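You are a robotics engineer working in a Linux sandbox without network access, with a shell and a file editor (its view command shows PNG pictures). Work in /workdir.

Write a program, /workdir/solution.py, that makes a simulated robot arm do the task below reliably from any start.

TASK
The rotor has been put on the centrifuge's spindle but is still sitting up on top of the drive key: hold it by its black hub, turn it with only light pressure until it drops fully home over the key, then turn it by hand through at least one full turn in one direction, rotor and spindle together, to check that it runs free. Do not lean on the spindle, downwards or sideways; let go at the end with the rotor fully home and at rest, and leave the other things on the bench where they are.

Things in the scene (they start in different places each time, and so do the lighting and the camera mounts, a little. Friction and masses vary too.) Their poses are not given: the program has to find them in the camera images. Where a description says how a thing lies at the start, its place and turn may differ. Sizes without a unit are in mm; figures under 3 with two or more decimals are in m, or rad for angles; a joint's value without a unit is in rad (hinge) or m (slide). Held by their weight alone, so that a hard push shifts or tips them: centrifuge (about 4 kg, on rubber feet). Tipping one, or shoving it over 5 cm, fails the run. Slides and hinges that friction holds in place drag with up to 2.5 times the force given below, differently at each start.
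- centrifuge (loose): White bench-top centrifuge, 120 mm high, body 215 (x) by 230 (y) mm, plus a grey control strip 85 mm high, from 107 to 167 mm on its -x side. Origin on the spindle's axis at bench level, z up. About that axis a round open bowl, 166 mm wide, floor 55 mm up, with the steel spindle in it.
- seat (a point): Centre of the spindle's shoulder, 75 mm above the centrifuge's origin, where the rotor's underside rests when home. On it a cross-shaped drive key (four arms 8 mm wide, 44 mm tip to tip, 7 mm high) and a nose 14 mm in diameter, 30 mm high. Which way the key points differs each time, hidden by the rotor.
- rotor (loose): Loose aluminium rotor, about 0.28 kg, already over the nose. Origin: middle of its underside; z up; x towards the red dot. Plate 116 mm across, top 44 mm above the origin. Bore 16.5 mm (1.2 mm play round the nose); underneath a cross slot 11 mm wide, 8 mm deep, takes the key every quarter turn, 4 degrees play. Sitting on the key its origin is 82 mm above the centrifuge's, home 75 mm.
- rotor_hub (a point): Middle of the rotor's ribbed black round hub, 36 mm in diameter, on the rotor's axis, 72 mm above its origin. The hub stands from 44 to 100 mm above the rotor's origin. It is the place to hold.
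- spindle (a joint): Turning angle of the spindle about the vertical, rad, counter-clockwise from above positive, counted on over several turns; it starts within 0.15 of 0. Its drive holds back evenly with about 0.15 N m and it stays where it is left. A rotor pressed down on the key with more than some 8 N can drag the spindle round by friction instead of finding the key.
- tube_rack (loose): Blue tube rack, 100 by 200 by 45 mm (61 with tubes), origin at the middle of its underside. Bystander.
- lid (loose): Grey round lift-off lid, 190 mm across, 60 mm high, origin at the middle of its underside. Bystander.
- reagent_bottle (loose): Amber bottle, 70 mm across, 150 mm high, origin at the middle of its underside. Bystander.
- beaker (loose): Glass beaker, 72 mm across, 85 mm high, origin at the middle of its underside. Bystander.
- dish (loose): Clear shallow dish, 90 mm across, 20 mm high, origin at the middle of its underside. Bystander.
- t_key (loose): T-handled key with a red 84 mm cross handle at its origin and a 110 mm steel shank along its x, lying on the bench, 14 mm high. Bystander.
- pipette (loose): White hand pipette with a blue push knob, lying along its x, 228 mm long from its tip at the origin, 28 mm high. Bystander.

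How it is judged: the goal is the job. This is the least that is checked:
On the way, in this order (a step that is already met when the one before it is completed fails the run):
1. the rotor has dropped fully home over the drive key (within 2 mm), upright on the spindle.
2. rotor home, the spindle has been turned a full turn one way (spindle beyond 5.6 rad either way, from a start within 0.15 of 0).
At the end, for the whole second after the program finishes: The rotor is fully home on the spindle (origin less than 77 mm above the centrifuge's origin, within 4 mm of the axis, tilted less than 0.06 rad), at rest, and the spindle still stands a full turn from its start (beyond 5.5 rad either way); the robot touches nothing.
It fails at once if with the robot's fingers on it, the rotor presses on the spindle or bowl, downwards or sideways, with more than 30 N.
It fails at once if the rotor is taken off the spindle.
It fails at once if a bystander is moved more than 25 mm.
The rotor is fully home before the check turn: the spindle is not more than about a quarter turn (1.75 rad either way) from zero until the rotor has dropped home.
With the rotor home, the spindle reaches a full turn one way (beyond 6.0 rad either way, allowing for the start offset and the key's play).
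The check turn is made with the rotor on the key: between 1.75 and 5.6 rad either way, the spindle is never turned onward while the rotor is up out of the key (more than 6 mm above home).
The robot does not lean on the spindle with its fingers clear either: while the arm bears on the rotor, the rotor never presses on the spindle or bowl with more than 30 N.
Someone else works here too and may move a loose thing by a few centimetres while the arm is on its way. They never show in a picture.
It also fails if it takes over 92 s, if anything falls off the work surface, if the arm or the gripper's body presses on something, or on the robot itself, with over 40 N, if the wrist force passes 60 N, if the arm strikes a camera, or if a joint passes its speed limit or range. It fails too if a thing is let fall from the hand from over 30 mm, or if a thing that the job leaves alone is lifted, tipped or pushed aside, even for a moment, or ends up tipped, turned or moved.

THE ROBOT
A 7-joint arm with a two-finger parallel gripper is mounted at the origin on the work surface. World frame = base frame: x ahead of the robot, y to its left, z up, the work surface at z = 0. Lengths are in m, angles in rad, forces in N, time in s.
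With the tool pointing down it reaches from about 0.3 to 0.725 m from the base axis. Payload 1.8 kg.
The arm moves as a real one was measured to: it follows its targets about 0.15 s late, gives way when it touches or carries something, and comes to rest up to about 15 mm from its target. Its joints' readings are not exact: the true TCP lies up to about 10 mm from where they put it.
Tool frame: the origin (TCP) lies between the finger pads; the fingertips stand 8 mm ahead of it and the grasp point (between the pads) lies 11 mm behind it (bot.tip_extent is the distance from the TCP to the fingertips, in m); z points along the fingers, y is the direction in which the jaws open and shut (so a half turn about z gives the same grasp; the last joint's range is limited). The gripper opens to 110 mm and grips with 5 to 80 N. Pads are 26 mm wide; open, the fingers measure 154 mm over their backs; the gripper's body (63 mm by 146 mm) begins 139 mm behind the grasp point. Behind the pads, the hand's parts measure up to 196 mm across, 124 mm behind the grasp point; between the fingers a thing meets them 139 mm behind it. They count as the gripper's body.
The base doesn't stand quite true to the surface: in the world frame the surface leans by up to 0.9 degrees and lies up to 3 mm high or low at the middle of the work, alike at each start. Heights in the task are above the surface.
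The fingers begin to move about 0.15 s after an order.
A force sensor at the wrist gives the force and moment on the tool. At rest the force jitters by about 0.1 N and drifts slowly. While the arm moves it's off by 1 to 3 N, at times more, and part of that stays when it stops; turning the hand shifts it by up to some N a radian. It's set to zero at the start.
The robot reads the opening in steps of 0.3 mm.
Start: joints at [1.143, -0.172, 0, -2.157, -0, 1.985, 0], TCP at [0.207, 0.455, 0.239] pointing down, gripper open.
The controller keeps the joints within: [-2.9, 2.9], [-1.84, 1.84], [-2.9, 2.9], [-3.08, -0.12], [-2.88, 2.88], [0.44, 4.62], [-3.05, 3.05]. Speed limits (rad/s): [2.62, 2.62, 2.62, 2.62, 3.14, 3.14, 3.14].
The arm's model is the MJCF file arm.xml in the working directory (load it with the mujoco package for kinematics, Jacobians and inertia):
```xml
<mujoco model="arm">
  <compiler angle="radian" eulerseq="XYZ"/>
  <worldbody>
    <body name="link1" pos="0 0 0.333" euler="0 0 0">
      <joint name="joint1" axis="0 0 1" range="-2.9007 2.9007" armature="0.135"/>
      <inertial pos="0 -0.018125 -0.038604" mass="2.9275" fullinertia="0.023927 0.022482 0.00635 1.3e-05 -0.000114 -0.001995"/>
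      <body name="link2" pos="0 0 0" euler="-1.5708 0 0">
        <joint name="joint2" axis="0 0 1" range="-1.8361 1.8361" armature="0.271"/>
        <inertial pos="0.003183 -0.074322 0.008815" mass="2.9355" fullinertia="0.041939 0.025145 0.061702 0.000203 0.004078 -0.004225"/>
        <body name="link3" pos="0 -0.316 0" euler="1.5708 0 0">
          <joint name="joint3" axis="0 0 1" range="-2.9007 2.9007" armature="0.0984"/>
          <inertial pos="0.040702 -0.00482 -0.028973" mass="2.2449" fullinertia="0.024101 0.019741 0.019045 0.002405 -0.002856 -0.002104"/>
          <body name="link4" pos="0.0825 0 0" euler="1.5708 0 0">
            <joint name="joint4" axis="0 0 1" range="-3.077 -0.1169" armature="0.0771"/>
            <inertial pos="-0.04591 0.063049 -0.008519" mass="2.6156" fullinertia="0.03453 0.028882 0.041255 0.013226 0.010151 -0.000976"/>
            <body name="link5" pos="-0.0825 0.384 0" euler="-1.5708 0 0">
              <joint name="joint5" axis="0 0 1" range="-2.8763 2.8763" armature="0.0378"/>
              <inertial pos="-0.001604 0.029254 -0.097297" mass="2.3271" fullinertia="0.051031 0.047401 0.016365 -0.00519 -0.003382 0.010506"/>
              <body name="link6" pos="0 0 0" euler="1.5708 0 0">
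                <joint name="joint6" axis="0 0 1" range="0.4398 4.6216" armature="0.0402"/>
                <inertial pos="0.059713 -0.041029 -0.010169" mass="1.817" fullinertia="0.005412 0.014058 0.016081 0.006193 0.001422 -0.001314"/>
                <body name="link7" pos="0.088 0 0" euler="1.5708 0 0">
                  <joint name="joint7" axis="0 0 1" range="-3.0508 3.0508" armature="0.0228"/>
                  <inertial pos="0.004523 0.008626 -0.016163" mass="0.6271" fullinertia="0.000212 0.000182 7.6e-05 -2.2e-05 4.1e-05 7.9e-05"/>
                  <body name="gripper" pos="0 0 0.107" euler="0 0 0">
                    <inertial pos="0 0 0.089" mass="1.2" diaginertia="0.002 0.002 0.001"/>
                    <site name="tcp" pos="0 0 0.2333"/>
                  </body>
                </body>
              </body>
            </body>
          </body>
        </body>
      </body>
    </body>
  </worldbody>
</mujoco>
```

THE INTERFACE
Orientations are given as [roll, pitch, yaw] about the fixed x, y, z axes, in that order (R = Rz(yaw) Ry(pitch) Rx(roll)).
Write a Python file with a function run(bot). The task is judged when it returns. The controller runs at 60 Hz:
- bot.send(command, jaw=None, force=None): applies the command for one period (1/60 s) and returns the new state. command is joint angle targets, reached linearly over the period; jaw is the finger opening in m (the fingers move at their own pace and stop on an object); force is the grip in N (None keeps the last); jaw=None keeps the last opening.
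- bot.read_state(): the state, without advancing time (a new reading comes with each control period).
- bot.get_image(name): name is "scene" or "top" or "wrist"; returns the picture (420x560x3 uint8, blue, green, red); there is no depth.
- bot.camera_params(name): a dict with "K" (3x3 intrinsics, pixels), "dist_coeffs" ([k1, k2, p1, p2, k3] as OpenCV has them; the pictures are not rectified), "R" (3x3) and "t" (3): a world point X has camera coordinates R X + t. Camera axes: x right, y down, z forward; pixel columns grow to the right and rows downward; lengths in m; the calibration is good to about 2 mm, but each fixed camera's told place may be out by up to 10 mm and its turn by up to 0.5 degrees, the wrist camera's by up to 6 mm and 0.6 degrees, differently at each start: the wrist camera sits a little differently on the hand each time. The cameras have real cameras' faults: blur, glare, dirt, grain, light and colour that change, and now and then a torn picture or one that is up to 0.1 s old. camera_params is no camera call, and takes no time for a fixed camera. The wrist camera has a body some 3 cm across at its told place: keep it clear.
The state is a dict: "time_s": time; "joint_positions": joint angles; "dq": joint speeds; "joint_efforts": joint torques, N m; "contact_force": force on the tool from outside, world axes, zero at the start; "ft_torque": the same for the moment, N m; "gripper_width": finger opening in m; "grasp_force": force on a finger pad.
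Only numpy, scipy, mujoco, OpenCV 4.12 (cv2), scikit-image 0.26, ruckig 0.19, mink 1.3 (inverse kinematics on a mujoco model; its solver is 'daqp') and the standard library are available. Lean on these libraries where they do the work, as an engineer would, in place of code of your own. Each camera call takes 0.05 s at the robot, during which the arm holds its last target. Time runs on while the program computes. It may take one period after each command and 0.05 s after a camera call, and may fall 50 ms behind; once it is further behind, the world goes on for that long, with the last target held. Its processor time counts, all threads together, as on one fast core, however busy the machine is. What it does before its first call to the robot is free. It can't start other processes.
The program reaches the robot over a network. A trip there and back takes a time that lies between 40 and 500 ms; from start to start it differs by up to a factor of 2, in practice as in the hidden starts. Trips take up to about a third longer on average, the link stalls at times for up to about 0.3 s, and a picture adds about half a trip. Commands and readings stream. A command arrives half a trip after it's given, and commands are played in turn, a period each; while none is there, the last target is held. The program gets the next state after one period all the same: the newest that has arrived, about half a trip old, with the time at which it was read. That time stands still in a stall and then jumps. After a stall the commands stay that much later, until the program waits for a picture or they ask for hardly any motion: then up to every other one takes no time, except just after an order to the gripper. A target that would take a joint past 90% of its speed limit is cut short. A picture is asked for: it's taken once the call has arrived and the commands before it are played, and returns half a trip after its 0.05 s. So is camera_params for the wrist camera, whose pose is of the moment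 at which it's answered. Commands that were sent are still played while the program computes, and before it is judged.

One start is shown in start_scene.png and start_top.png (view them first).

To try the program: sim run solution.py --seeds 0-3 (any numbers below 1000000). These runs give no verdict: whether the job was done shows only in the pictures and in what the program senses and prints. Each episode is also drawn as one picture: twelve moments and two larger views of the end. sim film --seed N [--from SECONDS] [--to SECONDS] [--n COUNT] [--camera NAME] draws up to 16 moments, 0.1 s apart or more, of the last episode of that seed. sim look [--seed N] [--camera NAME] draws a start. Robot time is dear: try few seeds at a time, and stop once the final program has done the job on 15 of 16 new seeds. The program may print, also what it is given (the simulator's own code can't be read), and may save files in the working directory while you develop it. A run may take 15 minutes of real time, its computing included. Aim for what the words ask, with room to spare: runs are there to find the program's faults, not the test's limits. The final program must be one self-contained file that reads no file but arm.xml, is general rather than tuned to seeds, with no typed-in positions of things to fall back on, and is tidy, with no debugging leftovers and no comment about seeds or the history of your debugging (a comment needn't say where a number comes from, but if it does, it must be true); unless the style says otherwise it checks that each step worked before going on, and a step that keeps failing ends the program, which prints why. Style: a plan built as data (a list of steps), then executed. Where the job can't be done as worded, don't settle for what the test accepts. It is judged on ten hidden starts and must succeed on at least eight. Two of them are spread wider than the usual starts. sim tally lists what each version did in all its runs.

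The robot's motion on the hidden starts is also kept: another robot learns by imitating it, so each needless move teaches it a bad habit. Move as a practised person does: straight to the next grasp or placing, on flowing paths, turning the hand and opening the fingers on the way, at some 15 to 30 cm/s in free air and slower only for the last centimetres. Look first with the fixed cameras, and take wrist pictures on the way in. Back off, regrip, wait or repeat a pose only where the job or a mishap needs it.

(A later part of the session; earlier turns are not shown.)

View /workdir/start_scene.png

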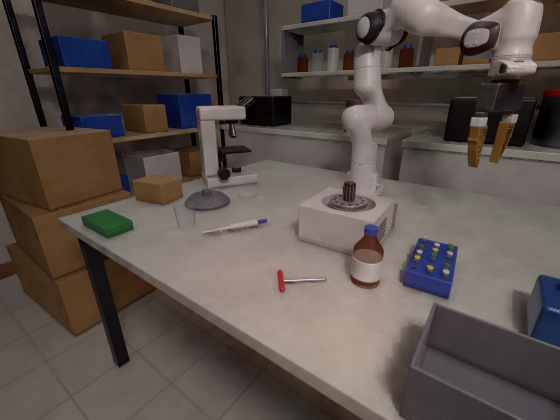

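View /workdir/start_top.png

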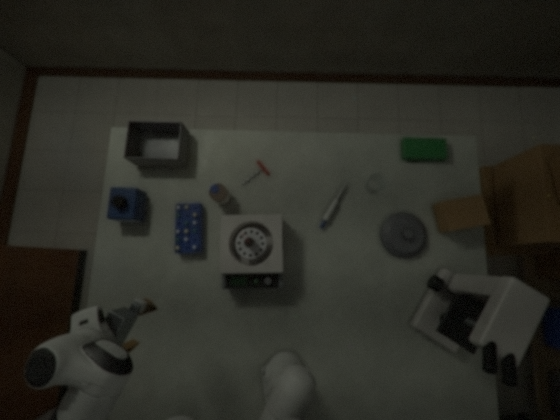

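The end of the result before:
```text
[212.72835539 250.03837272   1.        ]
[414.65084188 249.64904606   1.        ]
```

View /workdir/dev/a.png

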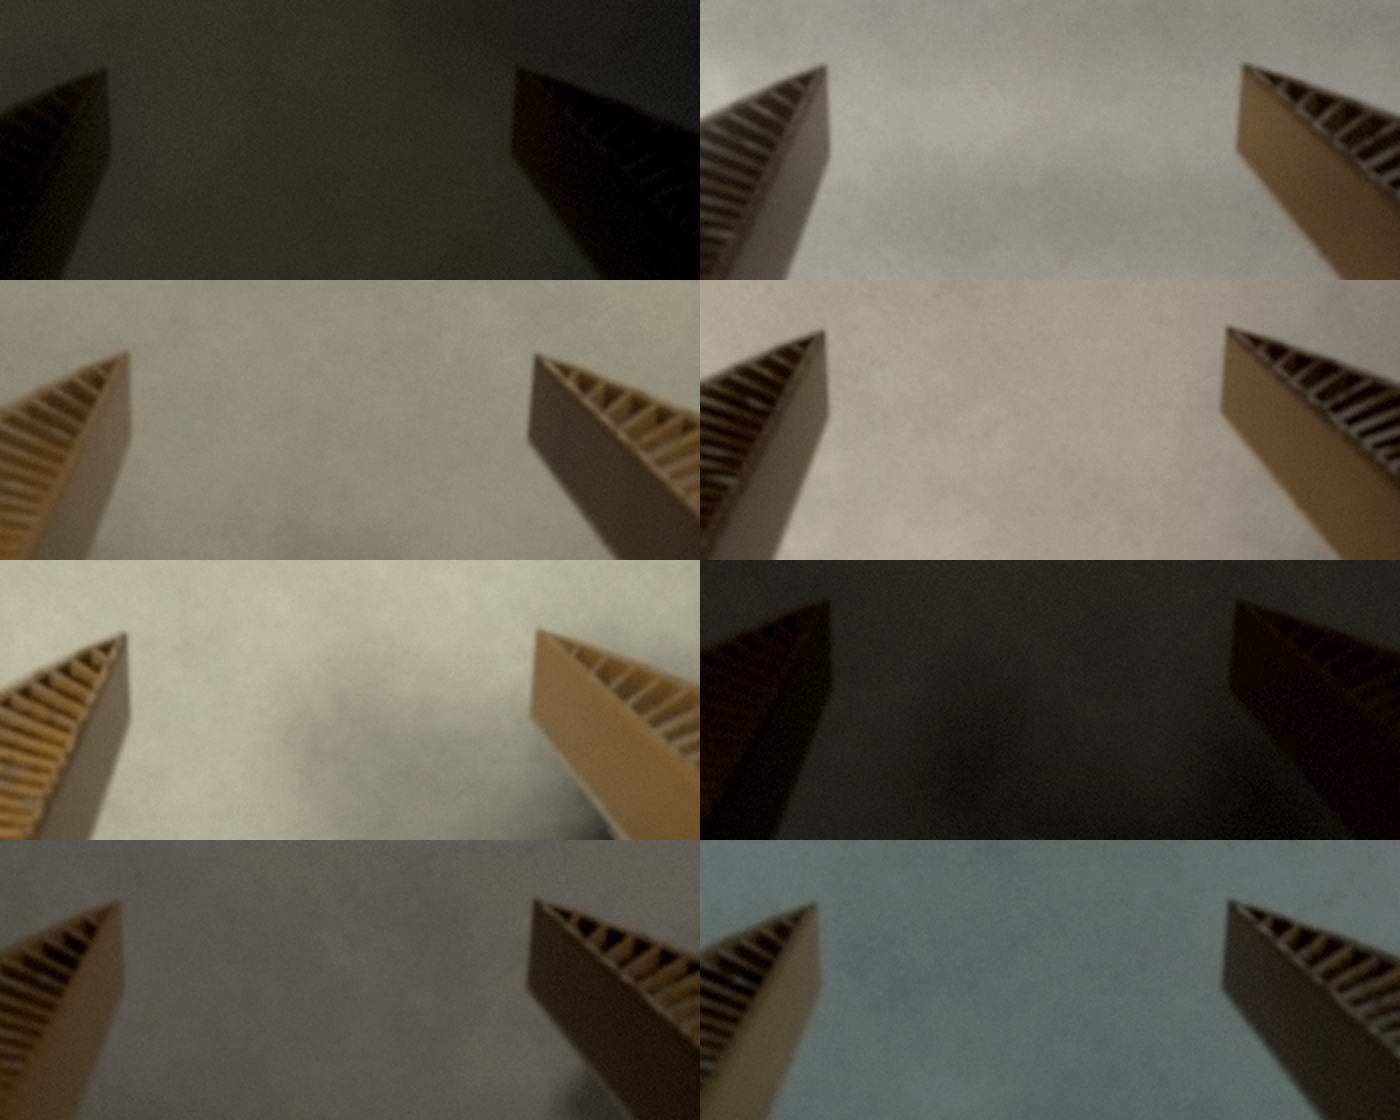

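```bash
cd /workdir; cat > dev/det.py <<'E'
import pickle,glob,cv2,numpy as np,time
def project(cam,P):
    P=np.asarray(P,float)
    c=P@cam['R'].T+cam['t']; xy=c[...,:2]/c[...,2:]
    r2=(xy**2).sum(-1,keepdims=True);k=cam['dist_coeffs']
    xy=xy*(1+k[0]*r2+k[1]*r2**2)
    return xy*np.diag(cam['K'])[:2]+cam['K'][:2,2]
def rect(img,cam,c,half,step,z):
    a=np.arange(-half,half+step/2,step)
    X,Y=np.meshgrid(c[0]+a,c[1]+a)
    uv=project(cam,np.stack([X,Y,X*0+z],-1)).astype(np.float32)
    return cv2.remap(img,uv[...,0],uv[...,1],cv2.INTER_LINEAR,borderMode=cv2.BORDER_REPLICATE),X,Y
def score(g,step,R):
    n=int(0.06/step);a=np.arange(-n,n+1)*step;x,y=np.meshgrid(a,a);r=np.hypot(x,y);th=np.arctan2(y,x)
    w=np.exp(-.5*((r-R)/.004)**2);w/=w.sum()
    f=lambda im,k:cv2.filter2D(im,-1,k.astype(np.float32))
    g=g-cv2.GaussianBlur(g,(0,0),.008/step)
    A=np.hypot(f(g,w*np.cos(12*th)),f(g,w*np.sin(12*th)))
    return A/np.sqrt(f(g*g,w)+.01**2)*2**.5,A
if __name__=='__main__':
  for fn in sorted(glob.glob('dev/p_*.pkl')):
    d=pickle.load(open(fn,'rb'))
    g=np.log(d['top'].astype(np.float32).mean(2)+8)
    im,X,Y=rect(g,d['top_p'],(.5,0),.5,.002,.126)
    out=[]
    for R in(.038,.041,.044,.047):
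        s,A=score(im,.002,R);i=np.unravel_index(s.argmax(),s.shape)
        s2=s.copy();s2[np.hypot(X-X[i],Y-Y[i])<.03]=0
        out.append('%.3f %.3f s%.2f/%.2f A%.3f'%(X[i],Y[i],s[i],s2.max(),A[i]))
    print(out)
E
python dev/det.py
```

```text
['0.610 0.126 s0.63/0.34 A0.031', '0.610 0.126 s0.75/0.39 A0.043', '0.610 0.126 s0.78/0.41 A0.047', '0.610 0.126 s0.71/0.41 A0.042']
['0.436 0.014 s0.63/0.32 A0.039', '0.436 0.014 s0.75/0.40 A0.054', '0.436 0.014 s0.77/0.44 A0.060', '0.436 0.014 s0.67/0.45 A0.053']
['0.438 0.142 s0.62/0.36 A0.039', '0.438 0.142 s0.75/0.40 A0.055', '0.438 0.140 s0.76/0.44 A0.060', '0.438 0.140 s0.65/0.45 A0.053']
['0.514 0.188 s0.61/0.36 A0.035', '0.514 0.188 s0.75/0.39 A0.047', '0.514 0.188 s0.75/0.41 A0.051', '0.514 0.188 s0.62/0.42 A0.044']
['0.550 0.048 s0.64/0.36 A0.038', '0.550 0.048 s0.76/0.42 A0.053', '0.550 0.048 s0.78/0.44 A0.058', '0.550 0.048 s0.70/0.46 A0.051']
['0.558 0.048 s0.67/0.35 A0.039', '0.558 0.048 s0.78/0.41 A0.052', '0.558 0.048 s0.77/0.42 A0.056', '0.558 0.048 s0.65/0.46 A0.048']
['0.608 0.050 s0.65/0.39 A0.033', '0.608 0.050 s0.78/0.45 A0.044', '0.608 0.050 s0.78/0.48 A0.047', '0.608 0.050 s0.66/0.48 A0.041']
['0.458 0.022 s0.64/0.34 A0.041', '0.458 0.022 s0.77/0.40 A0.057', '0.458 0.022 s0.77/0.42 A0.062', '0.458 0.022 s0.65/0.42 A0.054']
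```

```bash
cd /workdir; cat > dev/exp1.py <<'E'
import numpy as np, pickle, os, glob, cv2, mujoco, mink, sys
exec(open('/workdir/dev/det.py').read().split("if __name__")[0])
m=mujoco.MjModel.from_xml_path('arm.xml');dd=mujoco.MjData(m)
def fk(q):
    dd.qpos[:]=q;mujoco.mj_kinematics(m,dd);return dd.site_xpos[0].copy(),dd.site_xmat[0].reshape(3,3).copy()
def ik(q,p,q7):
    q=q.copy();q[6]=q7;J=np.zeros((6,7));idx=[0,1,3,4,5]
    for _ in range(3):
        x,R=fk(q);mujoco.mj_comPos(m,dd);mujoco.mj_jacSite(m,dd,J[:3],J[3:],0)
        e=np.r_[p-x,np.cross(R[:,2],[0,0,-1])[:2]]
        q[idx]+=np.linalg.solve(J[:5][:,idx],e)
    return q
def run(bot):
    L=[];I=[]
    s=bot.read_state();S=dict(q=s['joint_positions'].copy());S['p']=np.r_[fk(S['q'])[0],0]
    def pic(n):
        im=bot.get_image(n);c=bot.camera_params(n);I.append((n,im,c,bot.read_state()));return im,c
    def go(t,T,tag,jaw=None):
        a=S['p'].copy();n=int(T*60)
        for i in range(1,n+1):
            u=i/n;u=u**3*(10-15*u+6*u*u);p=a+(np.array(t)-a)*u
            S['q']=ik(S['q'],p[:3],p[3]);s=bot.send(S['q'],jaw);L.append((tag,p,S['q'].copy(),s))
        S['p']=np.array(t,float)
    im,c=pic('top');pic('wrist')
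    g,X,Y=rect(np.log(im.astype(np.float32).mean(2)+8),c,(.5,0),.4,.003,.126)
    sc,A=score(g,.003,.043);i=np.unravel_index(sc.argmax(),sc.shape);x,y=X[i],Y[i];print(x,y)
    go([x,y,.235,-2.9],2.8,'fly');go(S['p'],.2,'w');pic('wrist');go(S['p'],.6,'w');pic('wrist')
    go([x,y,.235,-1.3],4,'slow');go(S['p'],.5,'w');
    go([x,y,.235,.24],1.5,'f');go(S['p'],.5,'w');pic('wrist')
    go([x,y,.235,2.9],2.2,'f');go(S['p'],.5,'w');pic('wrist')
    go([x,y,.235,0],2.2,'b');go(S['p'],.5,'w')
    for k,d in enumerate([(0,0,-.012),(0,0,.012),(.012,0,0),(0,.012,0)]):
        go(S['p']+np.r_[d,0],2,'st%d'%k);go(S['p'],.4,'w')
    pickle.dump((L,I),open(f'/workdir/dev/e1_{x:.3f}_{y:.3f}.pkl','wb'))
E
sim run dev/exp1.py --seeds 0-2
cat > dev/plot.py <<'E'
import cv2,numpy as np
def plot(rows,fn,W=1500,H=190,marks=()):
    out=[];C=[(0,0,220),(0,150,0),(220,0,0),(0,140,200),(150,0,150),(100,100,100),(0,0,0)]
    for name,t,Y in rows:
        Y=np.asarray(Y,float).reshape(len(t),-1);im=np.full((H,W,3),255,np.uint8);lo,hi=Y.min(),Y.max();hi+=1e-9
        fx=lambda t_:60+(t_-t[0])/(t[-1]-t[0])*(W-70);fy=lambda y:H-15-(y-lo)/(hi-lo)*(H-30)
        st=10**np.floor(np.log10((hi-lo)/2));st*=[1,2,5][int((hi-lo)/st>8)+int((hi-lo)/st>16)]
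        for y in np.arange(np.ceil(lo/st)*st,hi,st):
            cv2.line(im,(60,int(fy(y))),(W,int(fy(y))),(225,)*3);cv2.putText(im,'%.4g'%round(y,6),(2,int(fy(y))+4),0,.4,(0,0,0))
        for x in np.arange(np.ceil(t[0]),t[-1]):
            cv2.line(im,(int(fx(x)),0),(int(fx(x)),H),(235,)*3);cv2.putText(im,'%d'%x,(int(fx(x)),H-2),0,.35,(0,0,0))
        for x,s in marks:
            cv2.line(im,(int(fx(x)),0),(int(fx(x)),H),(200,170,170))
            if not out: cv2.putText(im,s,(int(fx(x)),24),0,.35,(90,0,0))
        for k in range(Y.shape[1]):cv2.polylines(im,[np.c_[fx(t),fy(Y[:,k])].astype(np.int32)],0,C[k%7],1,cv2.LINE_AA)
        cv2.putText(im,name,(70,12),0,.45,(0,0,0));out.append(im)
    cv2.imwrite(fn,np.vstack(out))
E
cat > dev/a1.py <<'E'
import sys;sys.path.insert(0,'dev')
from exp1 import *;from plot import plot
W=[]
for k,f in enumerate(sorted(glob.glob('dev/e1_*'))):
    L,I=pickle.load(open(f,'rb'))
    t=np.array([l[3]['time_s'] for l in L]);g=lambda n:np.array([l[3][n] for l in L])
    P=np.array([l[1] for l in L]);X=np.array([fk(q)[0] for q in g('joint_positions')])
    n=200
    plot([('q7',t,np.c_[P[:,3],g('joint_positions')[:,6]]),('cmd,meas mm',t[n:],np.c_[P[n:,:3]-P[n,:3],X[n:]-P[n,:3]]*1e3),('qerr mrad',t[n:],(g('joint_positions')-[l[2] for l in L])[n:,:6]*1e3),('F',t,g('contact_force')),('M',t,g('ft_torque')),('tau7',t,g('joint_efforts')[:,6])],f'dev/pl{k}.png')
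    W.append(np.hstack([i[1] for i in I[3:]]))
cv2.imwrite('dev/a.png',np.vstack(W))
E
python dev/a1.py
```

View /workdir/dev/a.png

View /workdir/dev/pl0.png

View /workdir/dev/pl1.png

View /workdir/dev/pl2.png

```text
seed 0: ran (28.61 s)
  peaks (forces smoothed over 0.04 s; joint_speed as a share of its limit): {'wrist_N': 0.75, 'joint_speed': 0.7}
  printed:
    0.4390000000000003 0.14000000000000046
seed 1: ran (27.97 s)
  peaks (forces smoothed over 0.04 s; joint_speed as a share of its limit): {'wrist_N': 0.85, 'joint_speed': 0.7}
  printed:
    0.6100000000000004 0.12500000000000044
seed 2: ran (27.97 s)
  peaks (forces smoothed over 0.04 s; joint_speed as a share of its limit): {'wrist_N': 0.91, 'joint_speed': 0.7}
  printed:
    0.4360000000000003 0.014000000000000346
seed 0 drawn, picture: /workdir/pics/film_11_0.png
seed 1 drawn, picture: /workdir/pics/film_11_1.png
seed 2 drawn, picture: /workdir/pics/film_11_2.png
3 run
```

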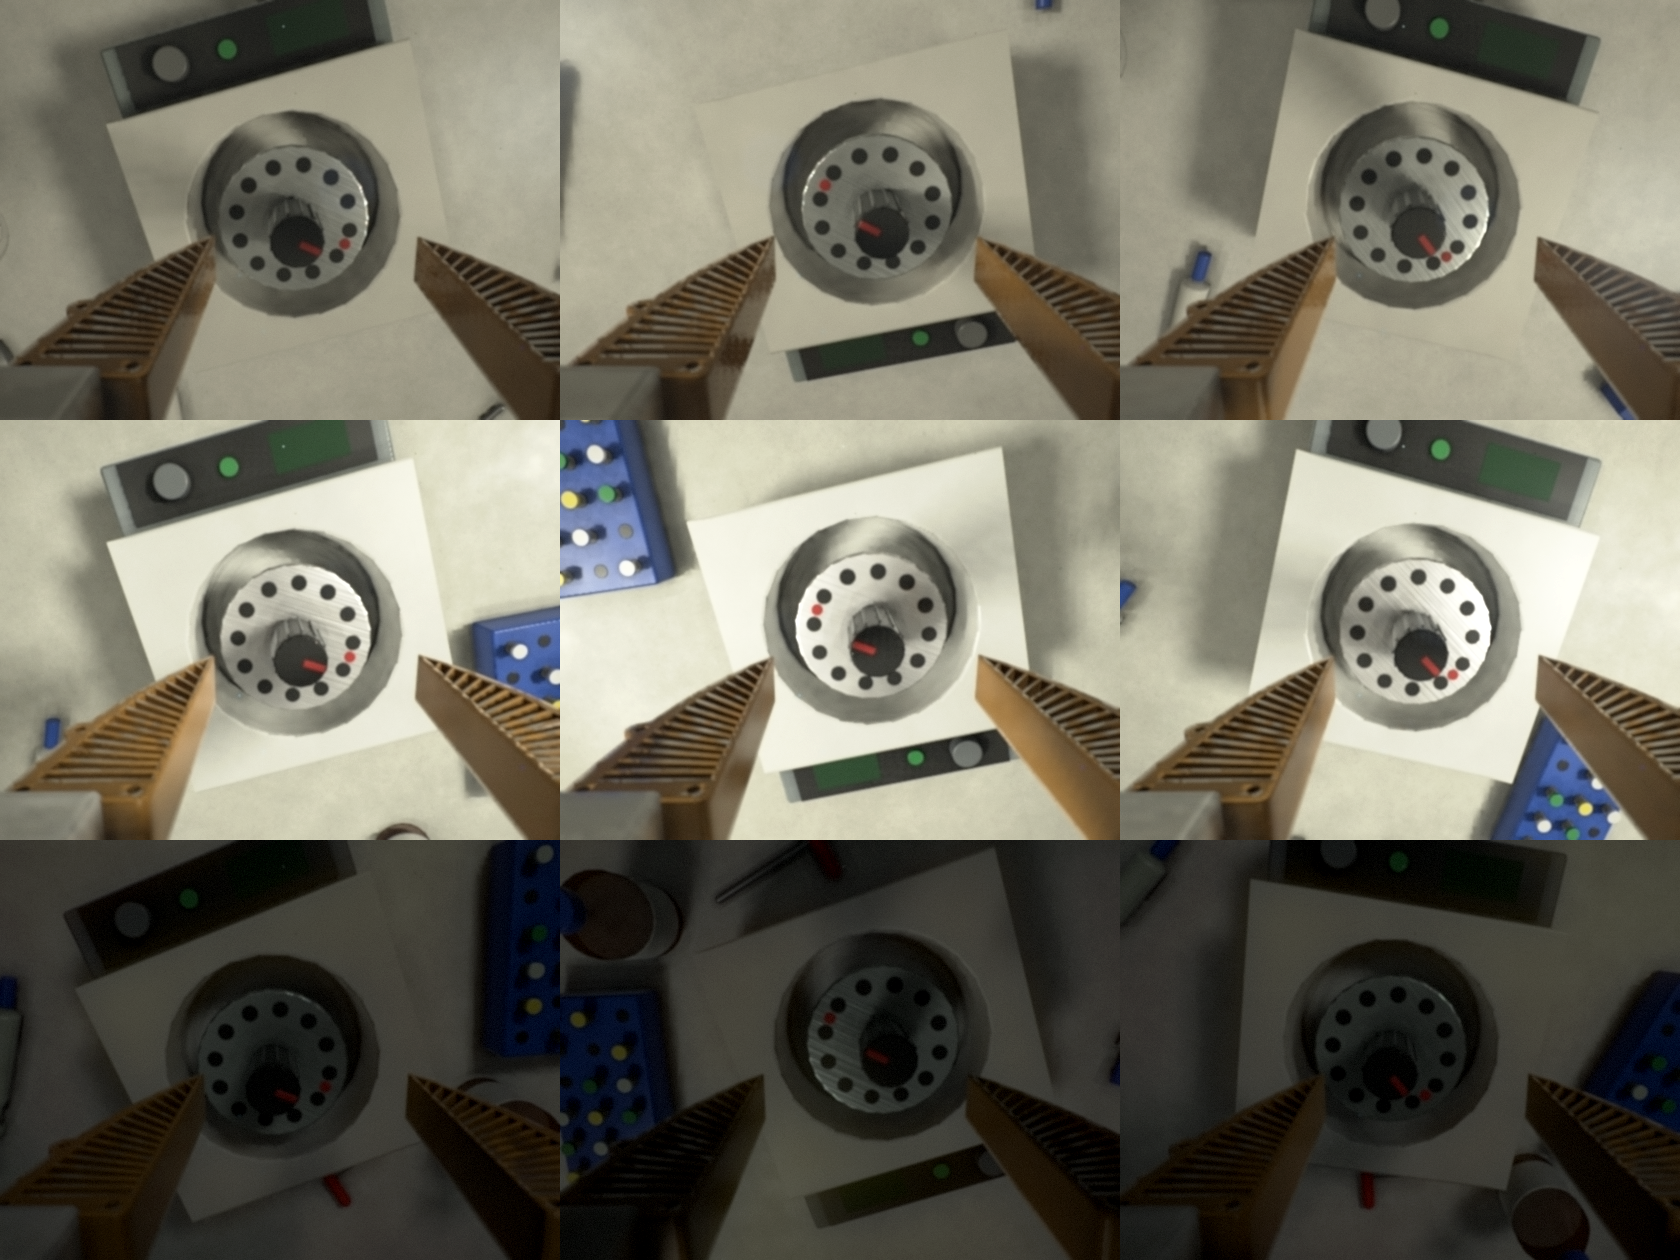

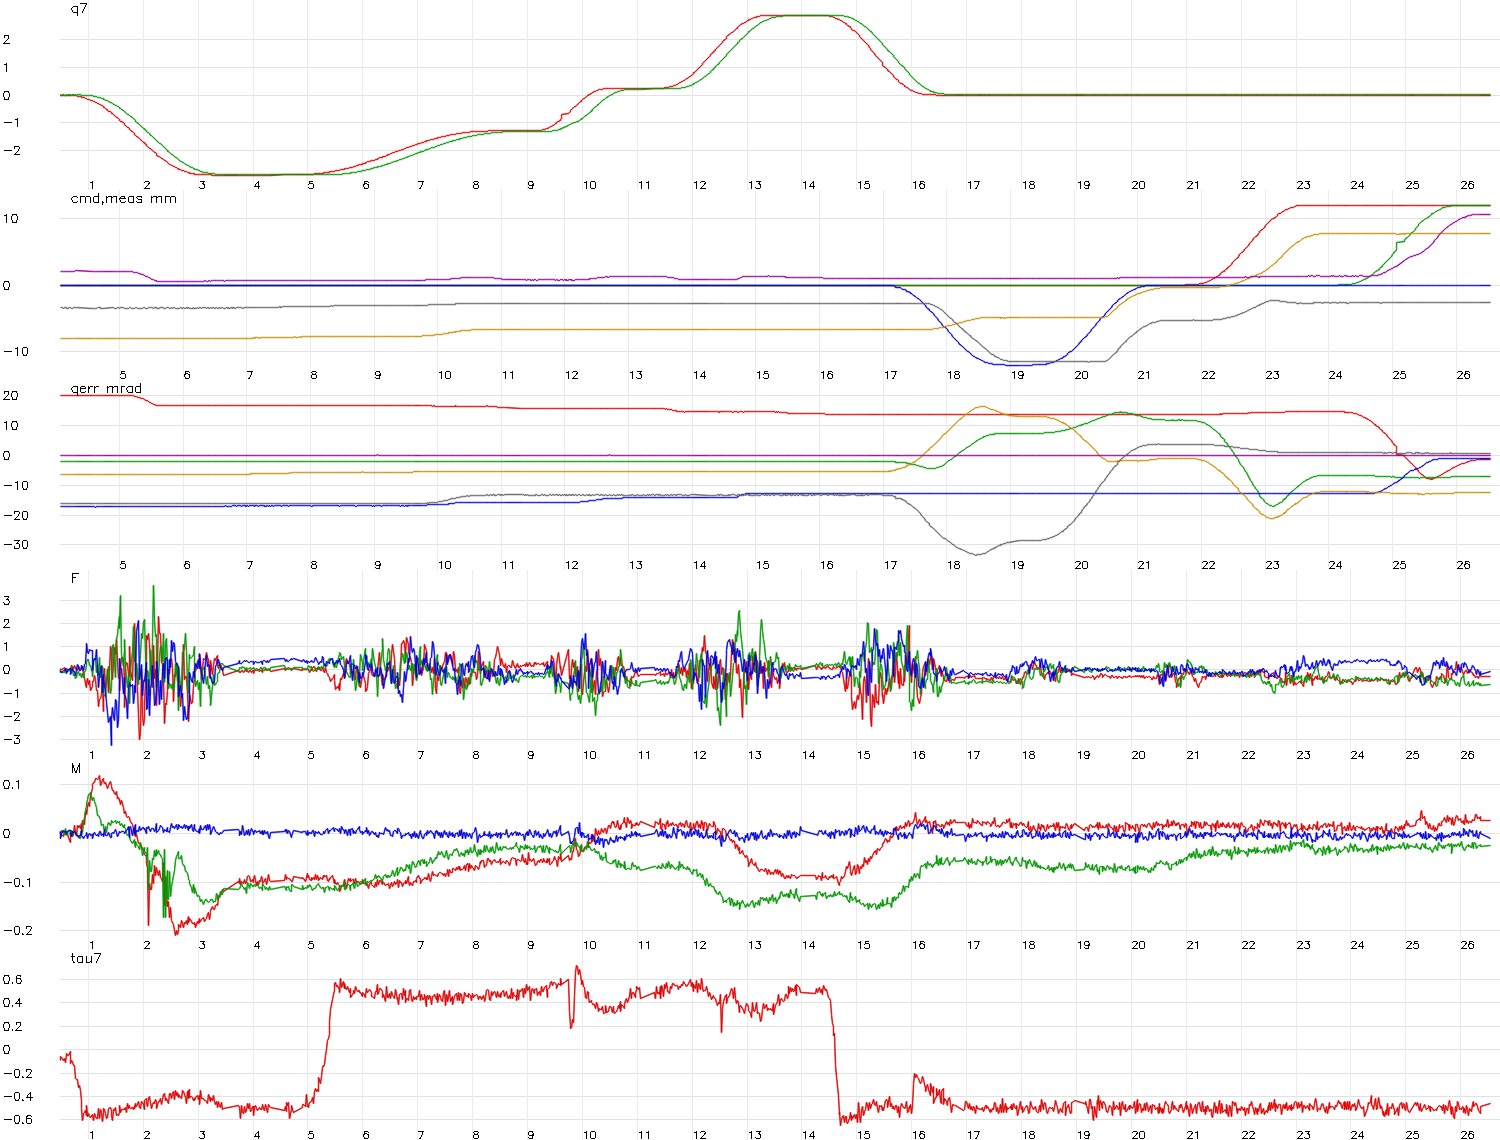

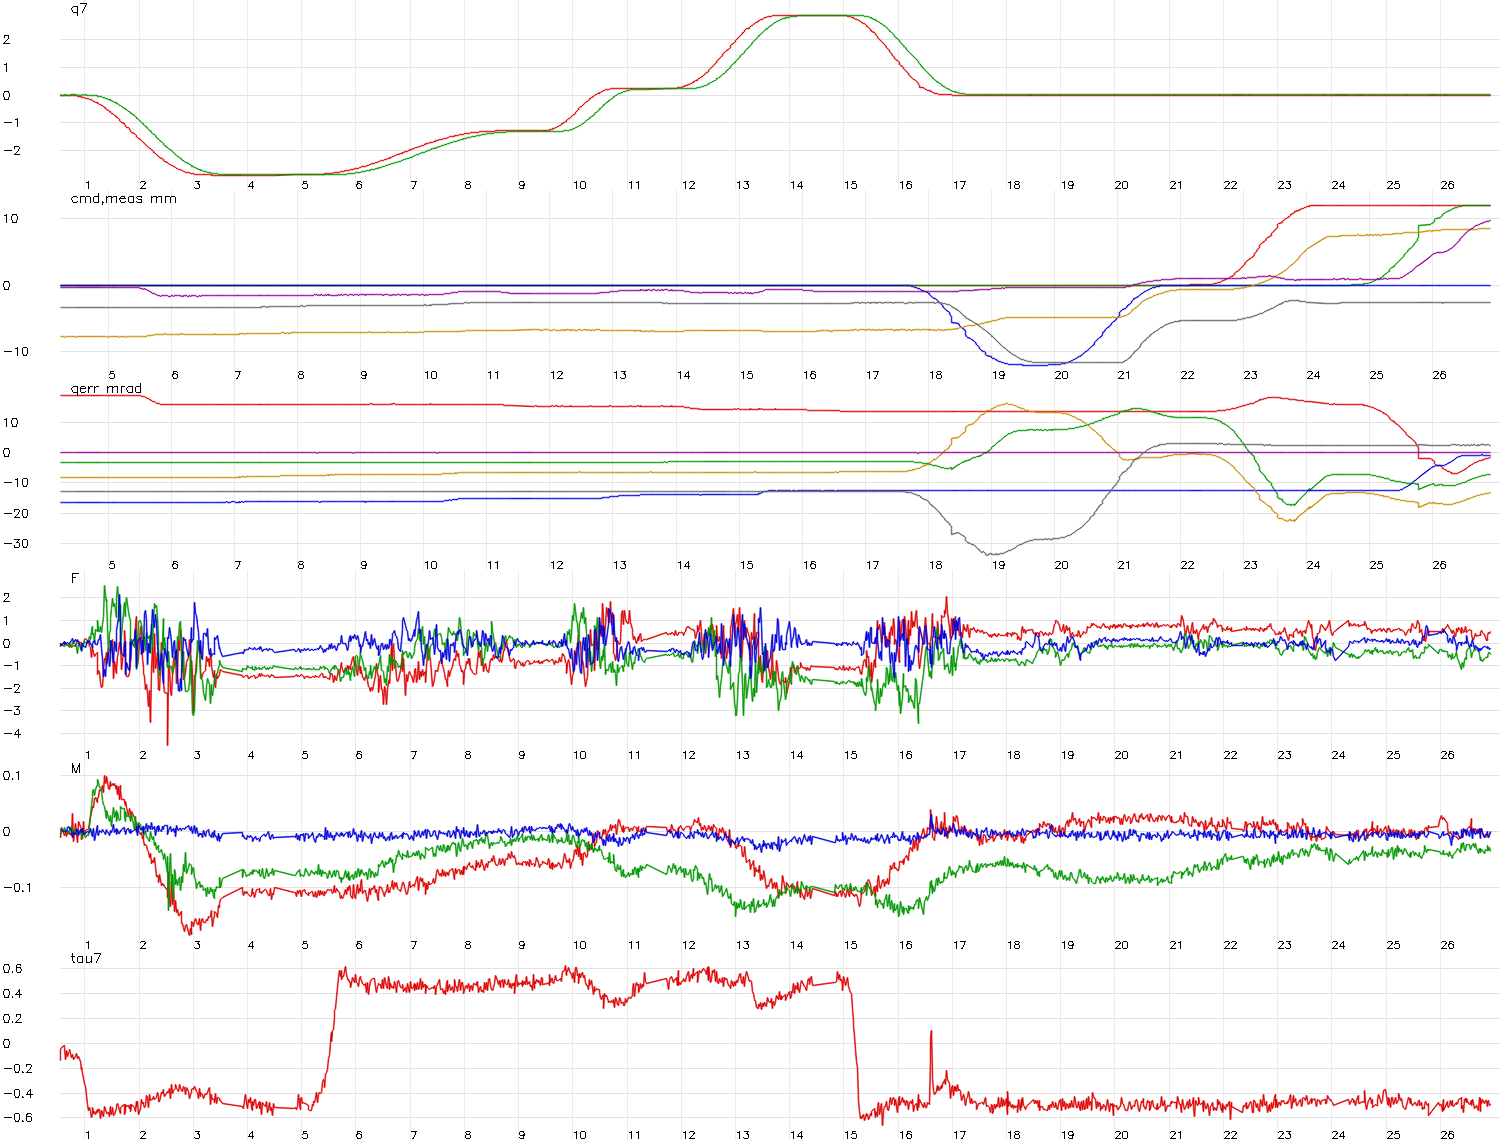

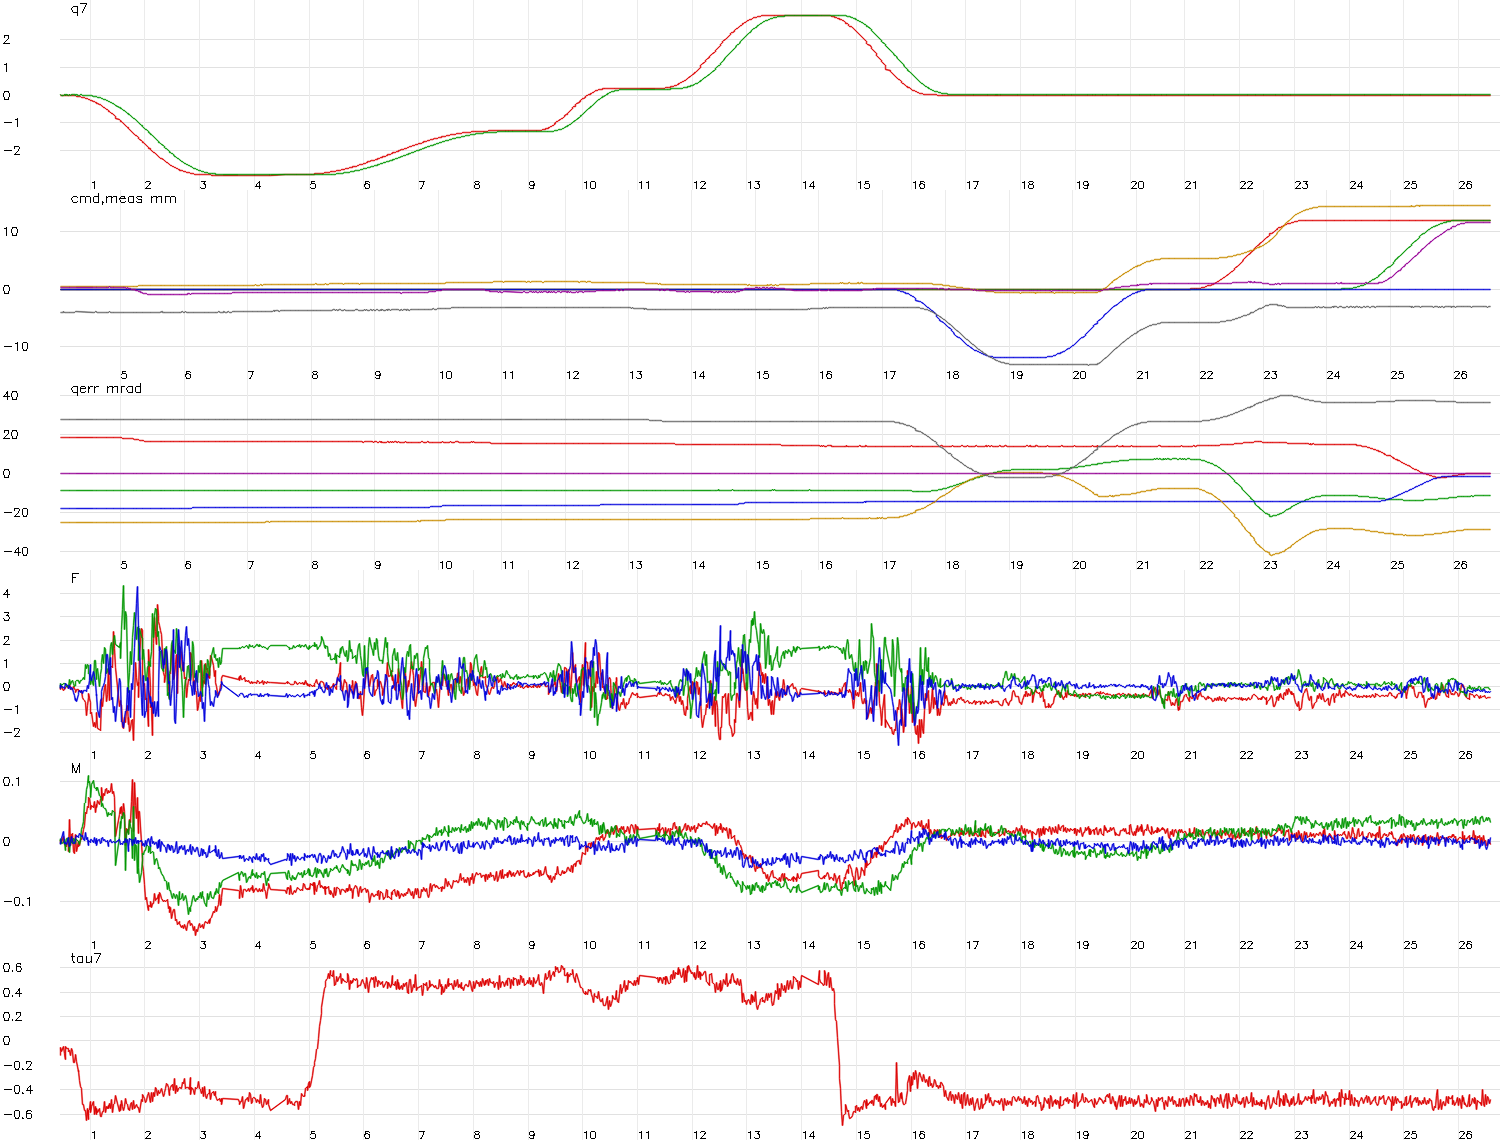

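```bash
cd /workdir; cat > dev/id.py <<'E'
import sys;sys.path.insert(0,'dev')
from exp1 import *
np.set_printoptions(precision=2,suppress=True,linewidth=160)
A=[];B=[];V=[]
for k,f in enumerate(sorted(glob.glob('dev/e1_*'))):
    L,I=pickle.load(open(f,'rb'))
    for i in range(30,len(L)):
        if np.abs(L[i][2]-L[i-20][2]).max()>1e-3: continue
        s=L[i][3];q=s['joint_positions'];e=L[i][2]-q
        dd.qpos[:]=q;dd.qvel[:]=0;mujoco.mj_forward(m,dd);J=np.zeros((6,7))
        mujoco.mj_jac(m,dd,J[:3],J[3:],dd.body('gripper').xpos.copy(),dd.body('gripper').id)
        Jt=np.zeros((6,7));mujoco.mj_jacSite(m,dd,Jt[:3],Jt[3:],0)
        a=np.c_[np.diag(e),J[:3].T@J[:3]@e,J[3:].T@J[3:]@e,Jt[:3].T@Jt[:3]@e,np.eye(7)]
        A.append(a);B.append(s['joint_efforts']-dd.qfrc_bias)
        if L[i][0]!=L[min(i+1,len(L)-1)][0]:print(e*1e3,B[-1])
A=np.vstack(A);B=np.concatenate(B);x=np.linalg.lstsq(A,B,rcond=None)[0];print(x,(A@x-B).reshape(-1,7).std(0))
E
python dev/id.py
cat > dev/vis.py <<'E'
import sys;sys.path.insert(0,'dev')
from exp1 import *
from scipy import ndimage as ni, optimize as op
np.set_printoptions(precision=2,suppress=True,linewidth=160)
def toolcam(c,s):
    p,R=fk(s['joint_positions']);return dict(c,R=c['R']@R,t=c['t']+c['R']@p)
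def outline(w,a=.012,b=.013,c=.01):
    u=np.linspace(.1,.9,12)[:,None];P=[];D=[]
    for s in(-1,1):
        V=np.array([[b,s*(w/2+c),-.022],[a,s*w/2,.008],[-a,s*w/2,.008],[-b,s*w/2,-.022]])
        for i in range(3):P.append(V[i]+u*(V[i+1]-V[i]));D.append(0*u+s*(V[i+1]-V[i]))
    return np.vstack(P),np.vstack(D)
def fscore(img,cam,sig=1.2):
    g=np.log(cv2.GaussianBlur(img[...,0].astype(np.float32),(0,0),sig)+10);gy,gx=np.gradient(g)
    def f(off,**k):
        P,D=outline(.1104,**k);d=project(cam,P+D*.01)-project(cam,P);d/=np.linalg.norm(d,axis=1)[:,None]
        uv=project(cam,P+np.atleast_2d(off)[:,None]);c=[uv[...,1],uv[...,0]]
        v=-ni.map_coordinates(gx,c,order=1)*d[:,1]+ni.map_coordinates(gy,c,order=1)*d[:,0]
        return np.tanh(v/.15).mean(1)
    return f
def search(f,**k):
    o=np.zeros(3)
    for st,n in((.0015,6),(.0005,3),(.00015,3)):
        G=o+st*np.mgrid[-n:n+1,-n:n+1,-n:n+1].reshape(3,-1).T;s=f(G,**k);o=G[s.argmax()]
    return o,s.max()
if __name__=='__main__':
  T=[]
  for fn in sorted(glob.glob('dev/p_*.pkl')):
    d=pickle.load(open(fn,'rb'));cam=toolcam(d['wrist_p'],d['s']);f=fscore(d['wrist'],cam)
    o,s=search(f)
    r=op.minimize(lambda x:-f(x[:3]/1e3,a=x[3]/1e3,b=x[4]/1e3,c=x[5]/1e3)[0],np.r_[o*1e3,12,13,10],method='Powell');print(o*1e3,s,r.x,-r.fun)
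    im=cv2.resize(d['wrist'],None,fx=2,fy=2);x=r.x/1e3
    for u in project(cam,outline(.1104,*x[3:])[0]+x[:3]):cv2.circle(im,tuple((u*2+1).astype(int)),1,(0,255,0),-1)
    T.append(im[400:680,300:1000])
  cv2.imwrite('dev/a.png',np.hstack([np.vstack(T[:4]),np.vstack(T[4:])]))
E
python dev/vis.py
```

View /workdir/dev/a.png

```text
[-20.11   2.14  17.23   6.34  -0.02  16.04 -19.44] [-0.7  -0.97  0.99  2.15 -0.26  1.18 -0.5 ]
[-16.52   2.1   16.98   5.67  -0.06  16.09  22.78] [-0.79 -0.89  0.89  1.96  0.09  1.14  0.42]
[-15.77   2.14  15.72   5.42  -0.01  13.31  24.36] [-0.72 -0.79  0.8   1.72  0.1   0.96  0.44]
[-14.47   2.1   14.25   5.41   0.    13.29  22.43] [-0.71 -0.74  0.63  1.77  0.09  1.    0.49]
[-13.64   2.13  12.84   5.43  -0.01  13.3  -18.41] [-0.18 -0.82  0.99  1.8  -0.09  0.94 -0.52]
[-13.65  -7.29  12.82 -12.99   0.04  28.44 -17.84] [-0.21 -0.38  0.95 -0.19 -0.08  0.98 -0.49]
[-13.61 -11.73  12.81   1.01  -0.03  -3.65 -17.69] [-0.19 -2.35  0.93  1.71 -0.14  0.26 -0.47]
[-14.45   6.73  12.84  12.24   0.04  -0.77 -17.72] [-0.43 -0.43  0.92  1.82 -0.14  0.53 -0.43]
[  2.5    7.12   1.15  12.49   0.02  -0.65 -15.6 ] [ 0.93 -0.37  0.89  1.82  0.03  0.49 -0.56]
[-19.18   3.27  16.39   8.06  -0.02  12.88 -19.06] [-0.74 -0.9   0.86  2.2  -0.18  1.12 -0.52]
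[-16.17   3.23  16.33   7.35   0.02  12.91  22.77] [-0.75 -0.74  0.68  1.97  0.09  1.04  0.49]
[-15.6    3.22  15.21   6.42   0.02  12.91  23.92] [-0.76 -0.64  0.59  1.68  0.09  1.02  0.48]
[-14.52   2.84  13.94   6.39   0.    12.89  22.82] [-0.79 -0.73  0.49  1.9   0.15  0.99  0.46]
[-13.69   2.83  12.63   6.14   0.02  12.91 -19.12] [-0.33 -0.67  0.89  1.83 -0.09  0.96 -0.48]
[-13.68  -7.56  12.53 -13.5    0.    28.64 -17.81] [-0.3  -0.42  0.85 -0.19 -0.13  0.96 -0.55]
[-13.68 -11.79  12.52   0.37   0.    -3.01 -17.73] [-0.3  -2.4   0.91  1.78 -0.07  0.29 -0.51]
[-16.08   7.14  12.54  13.22   0.04  -2.51 -17.7 ] [-0.87 -0.31  0.46  1.78 -0.17  0.43 -0.43]
[  3.12   8.18   0.79  14.31  -0.    -2.56 -15.77] [ 0.81 -0.33  0.85  1.83 -0.01  0.43 -0.54]
[-18.41   8.89  17.88  25.19  -0.04 -27.92 -17.43] [-0.72 -1.19  0.89  2.23 -0.12 -0.43 -0.57]
[-16.24   8.89  17.38  24.46   0.01 -27.92  23.39] [-0.63 -1.06  0.82  1.97  0.14 -0.51  0.46]
[-15.5    8.88  16.5   23.56  -0.07 -27.92  24.25] [-0.66 -0.8   0.76  1.74  0.13 -0.55  0.53]
[-14.9    8.47  15.78  23.56  -0.01 -26.83  23.96] [-0.65 -1.05  0.68  1.96  0.22 -0.45  0.54]
[-14.18   8.45  14.2   22.87  -0.02 -26.84 -17.89] [-0.31 -0.88  0.99  1.84 -0.01 -0.46 -0.42]
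[-14.19  -2.01  14.18  -0.46   0.01   1.93 -16.96] [-0.28 -0.62  0.96  0.48 -0.06  0.11 -0.47]
[-14.2   -7.5   14.24   7.41  -0.01 -26.84 -16.95] [-0.32 -2.97  0.95  1.78 -0.05 -0.7  -0.55]
[-15.15  11.24  14.22  28.33  -0.02 -36.49 -16.96] [-0.66 -0.59  0.7   1.77 -0.1  -0.85 -0.53]
[  0.18  11.67   1.41  28.91  -0.03 -36.64 -16.27] [ 0.87 -0.62  0.99  1.81 -0.02 -0.8  -0.48]
[  38.36   31.3    51.79   26.5  -171.31   24.47   10.2   696.29   12.59   36.42    0.17    0.04    0.16   -0.01    0.02   -0.01   -0.1 ] [0.08 0.05 0.08 0.05 0.04 0.04 0.06]
[-1.35 -4.65 -1.65] 0.894141680784775 [-1.85 -4.65 -2.25 12.06 13.46 12.3 ] 0.9075271030011043
[-3.8   0.5  -0.05] 0.7272204842233393 [-4.25  0.57 -0.33 12.53 12.94 12.71] 0.7462215597275804
[-2.35  0.7  -1.8 ] 0.7390987313894153 [-2.86  0.79 -1.86 12.3  12.52 13.31] 0.7503007307572263
[ 0.65 -0.65 -3.3 ] 0.763993417717024 [ 0.24 -0.67 -3.58 12.58 12.77 13.18] 0.7758216676336938
[ 0.35  1.15 -5.  ] 0.8014650442403904 [-0.01  1.14 -5.16 12.16 12.61 13.64] 0.8157741880529872
[ 2.   -0.5   3.85] 0.8345108158208441 [ 1.54 -0.46  3.9  12.29 12.46 13.41] 0.8415275748807338
[5.15 0.5  2.05] 0.8939798237814559 [ 4.29  0.7   0.66 12.82 12.56 15.77] 0.9261928541065344
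[ 0.35 -1.85 -2.55] 0.7499771548913851 [ 0.08 -1.92 -2.62 12.32 13.1  11.65] 0.7577997976490745
```

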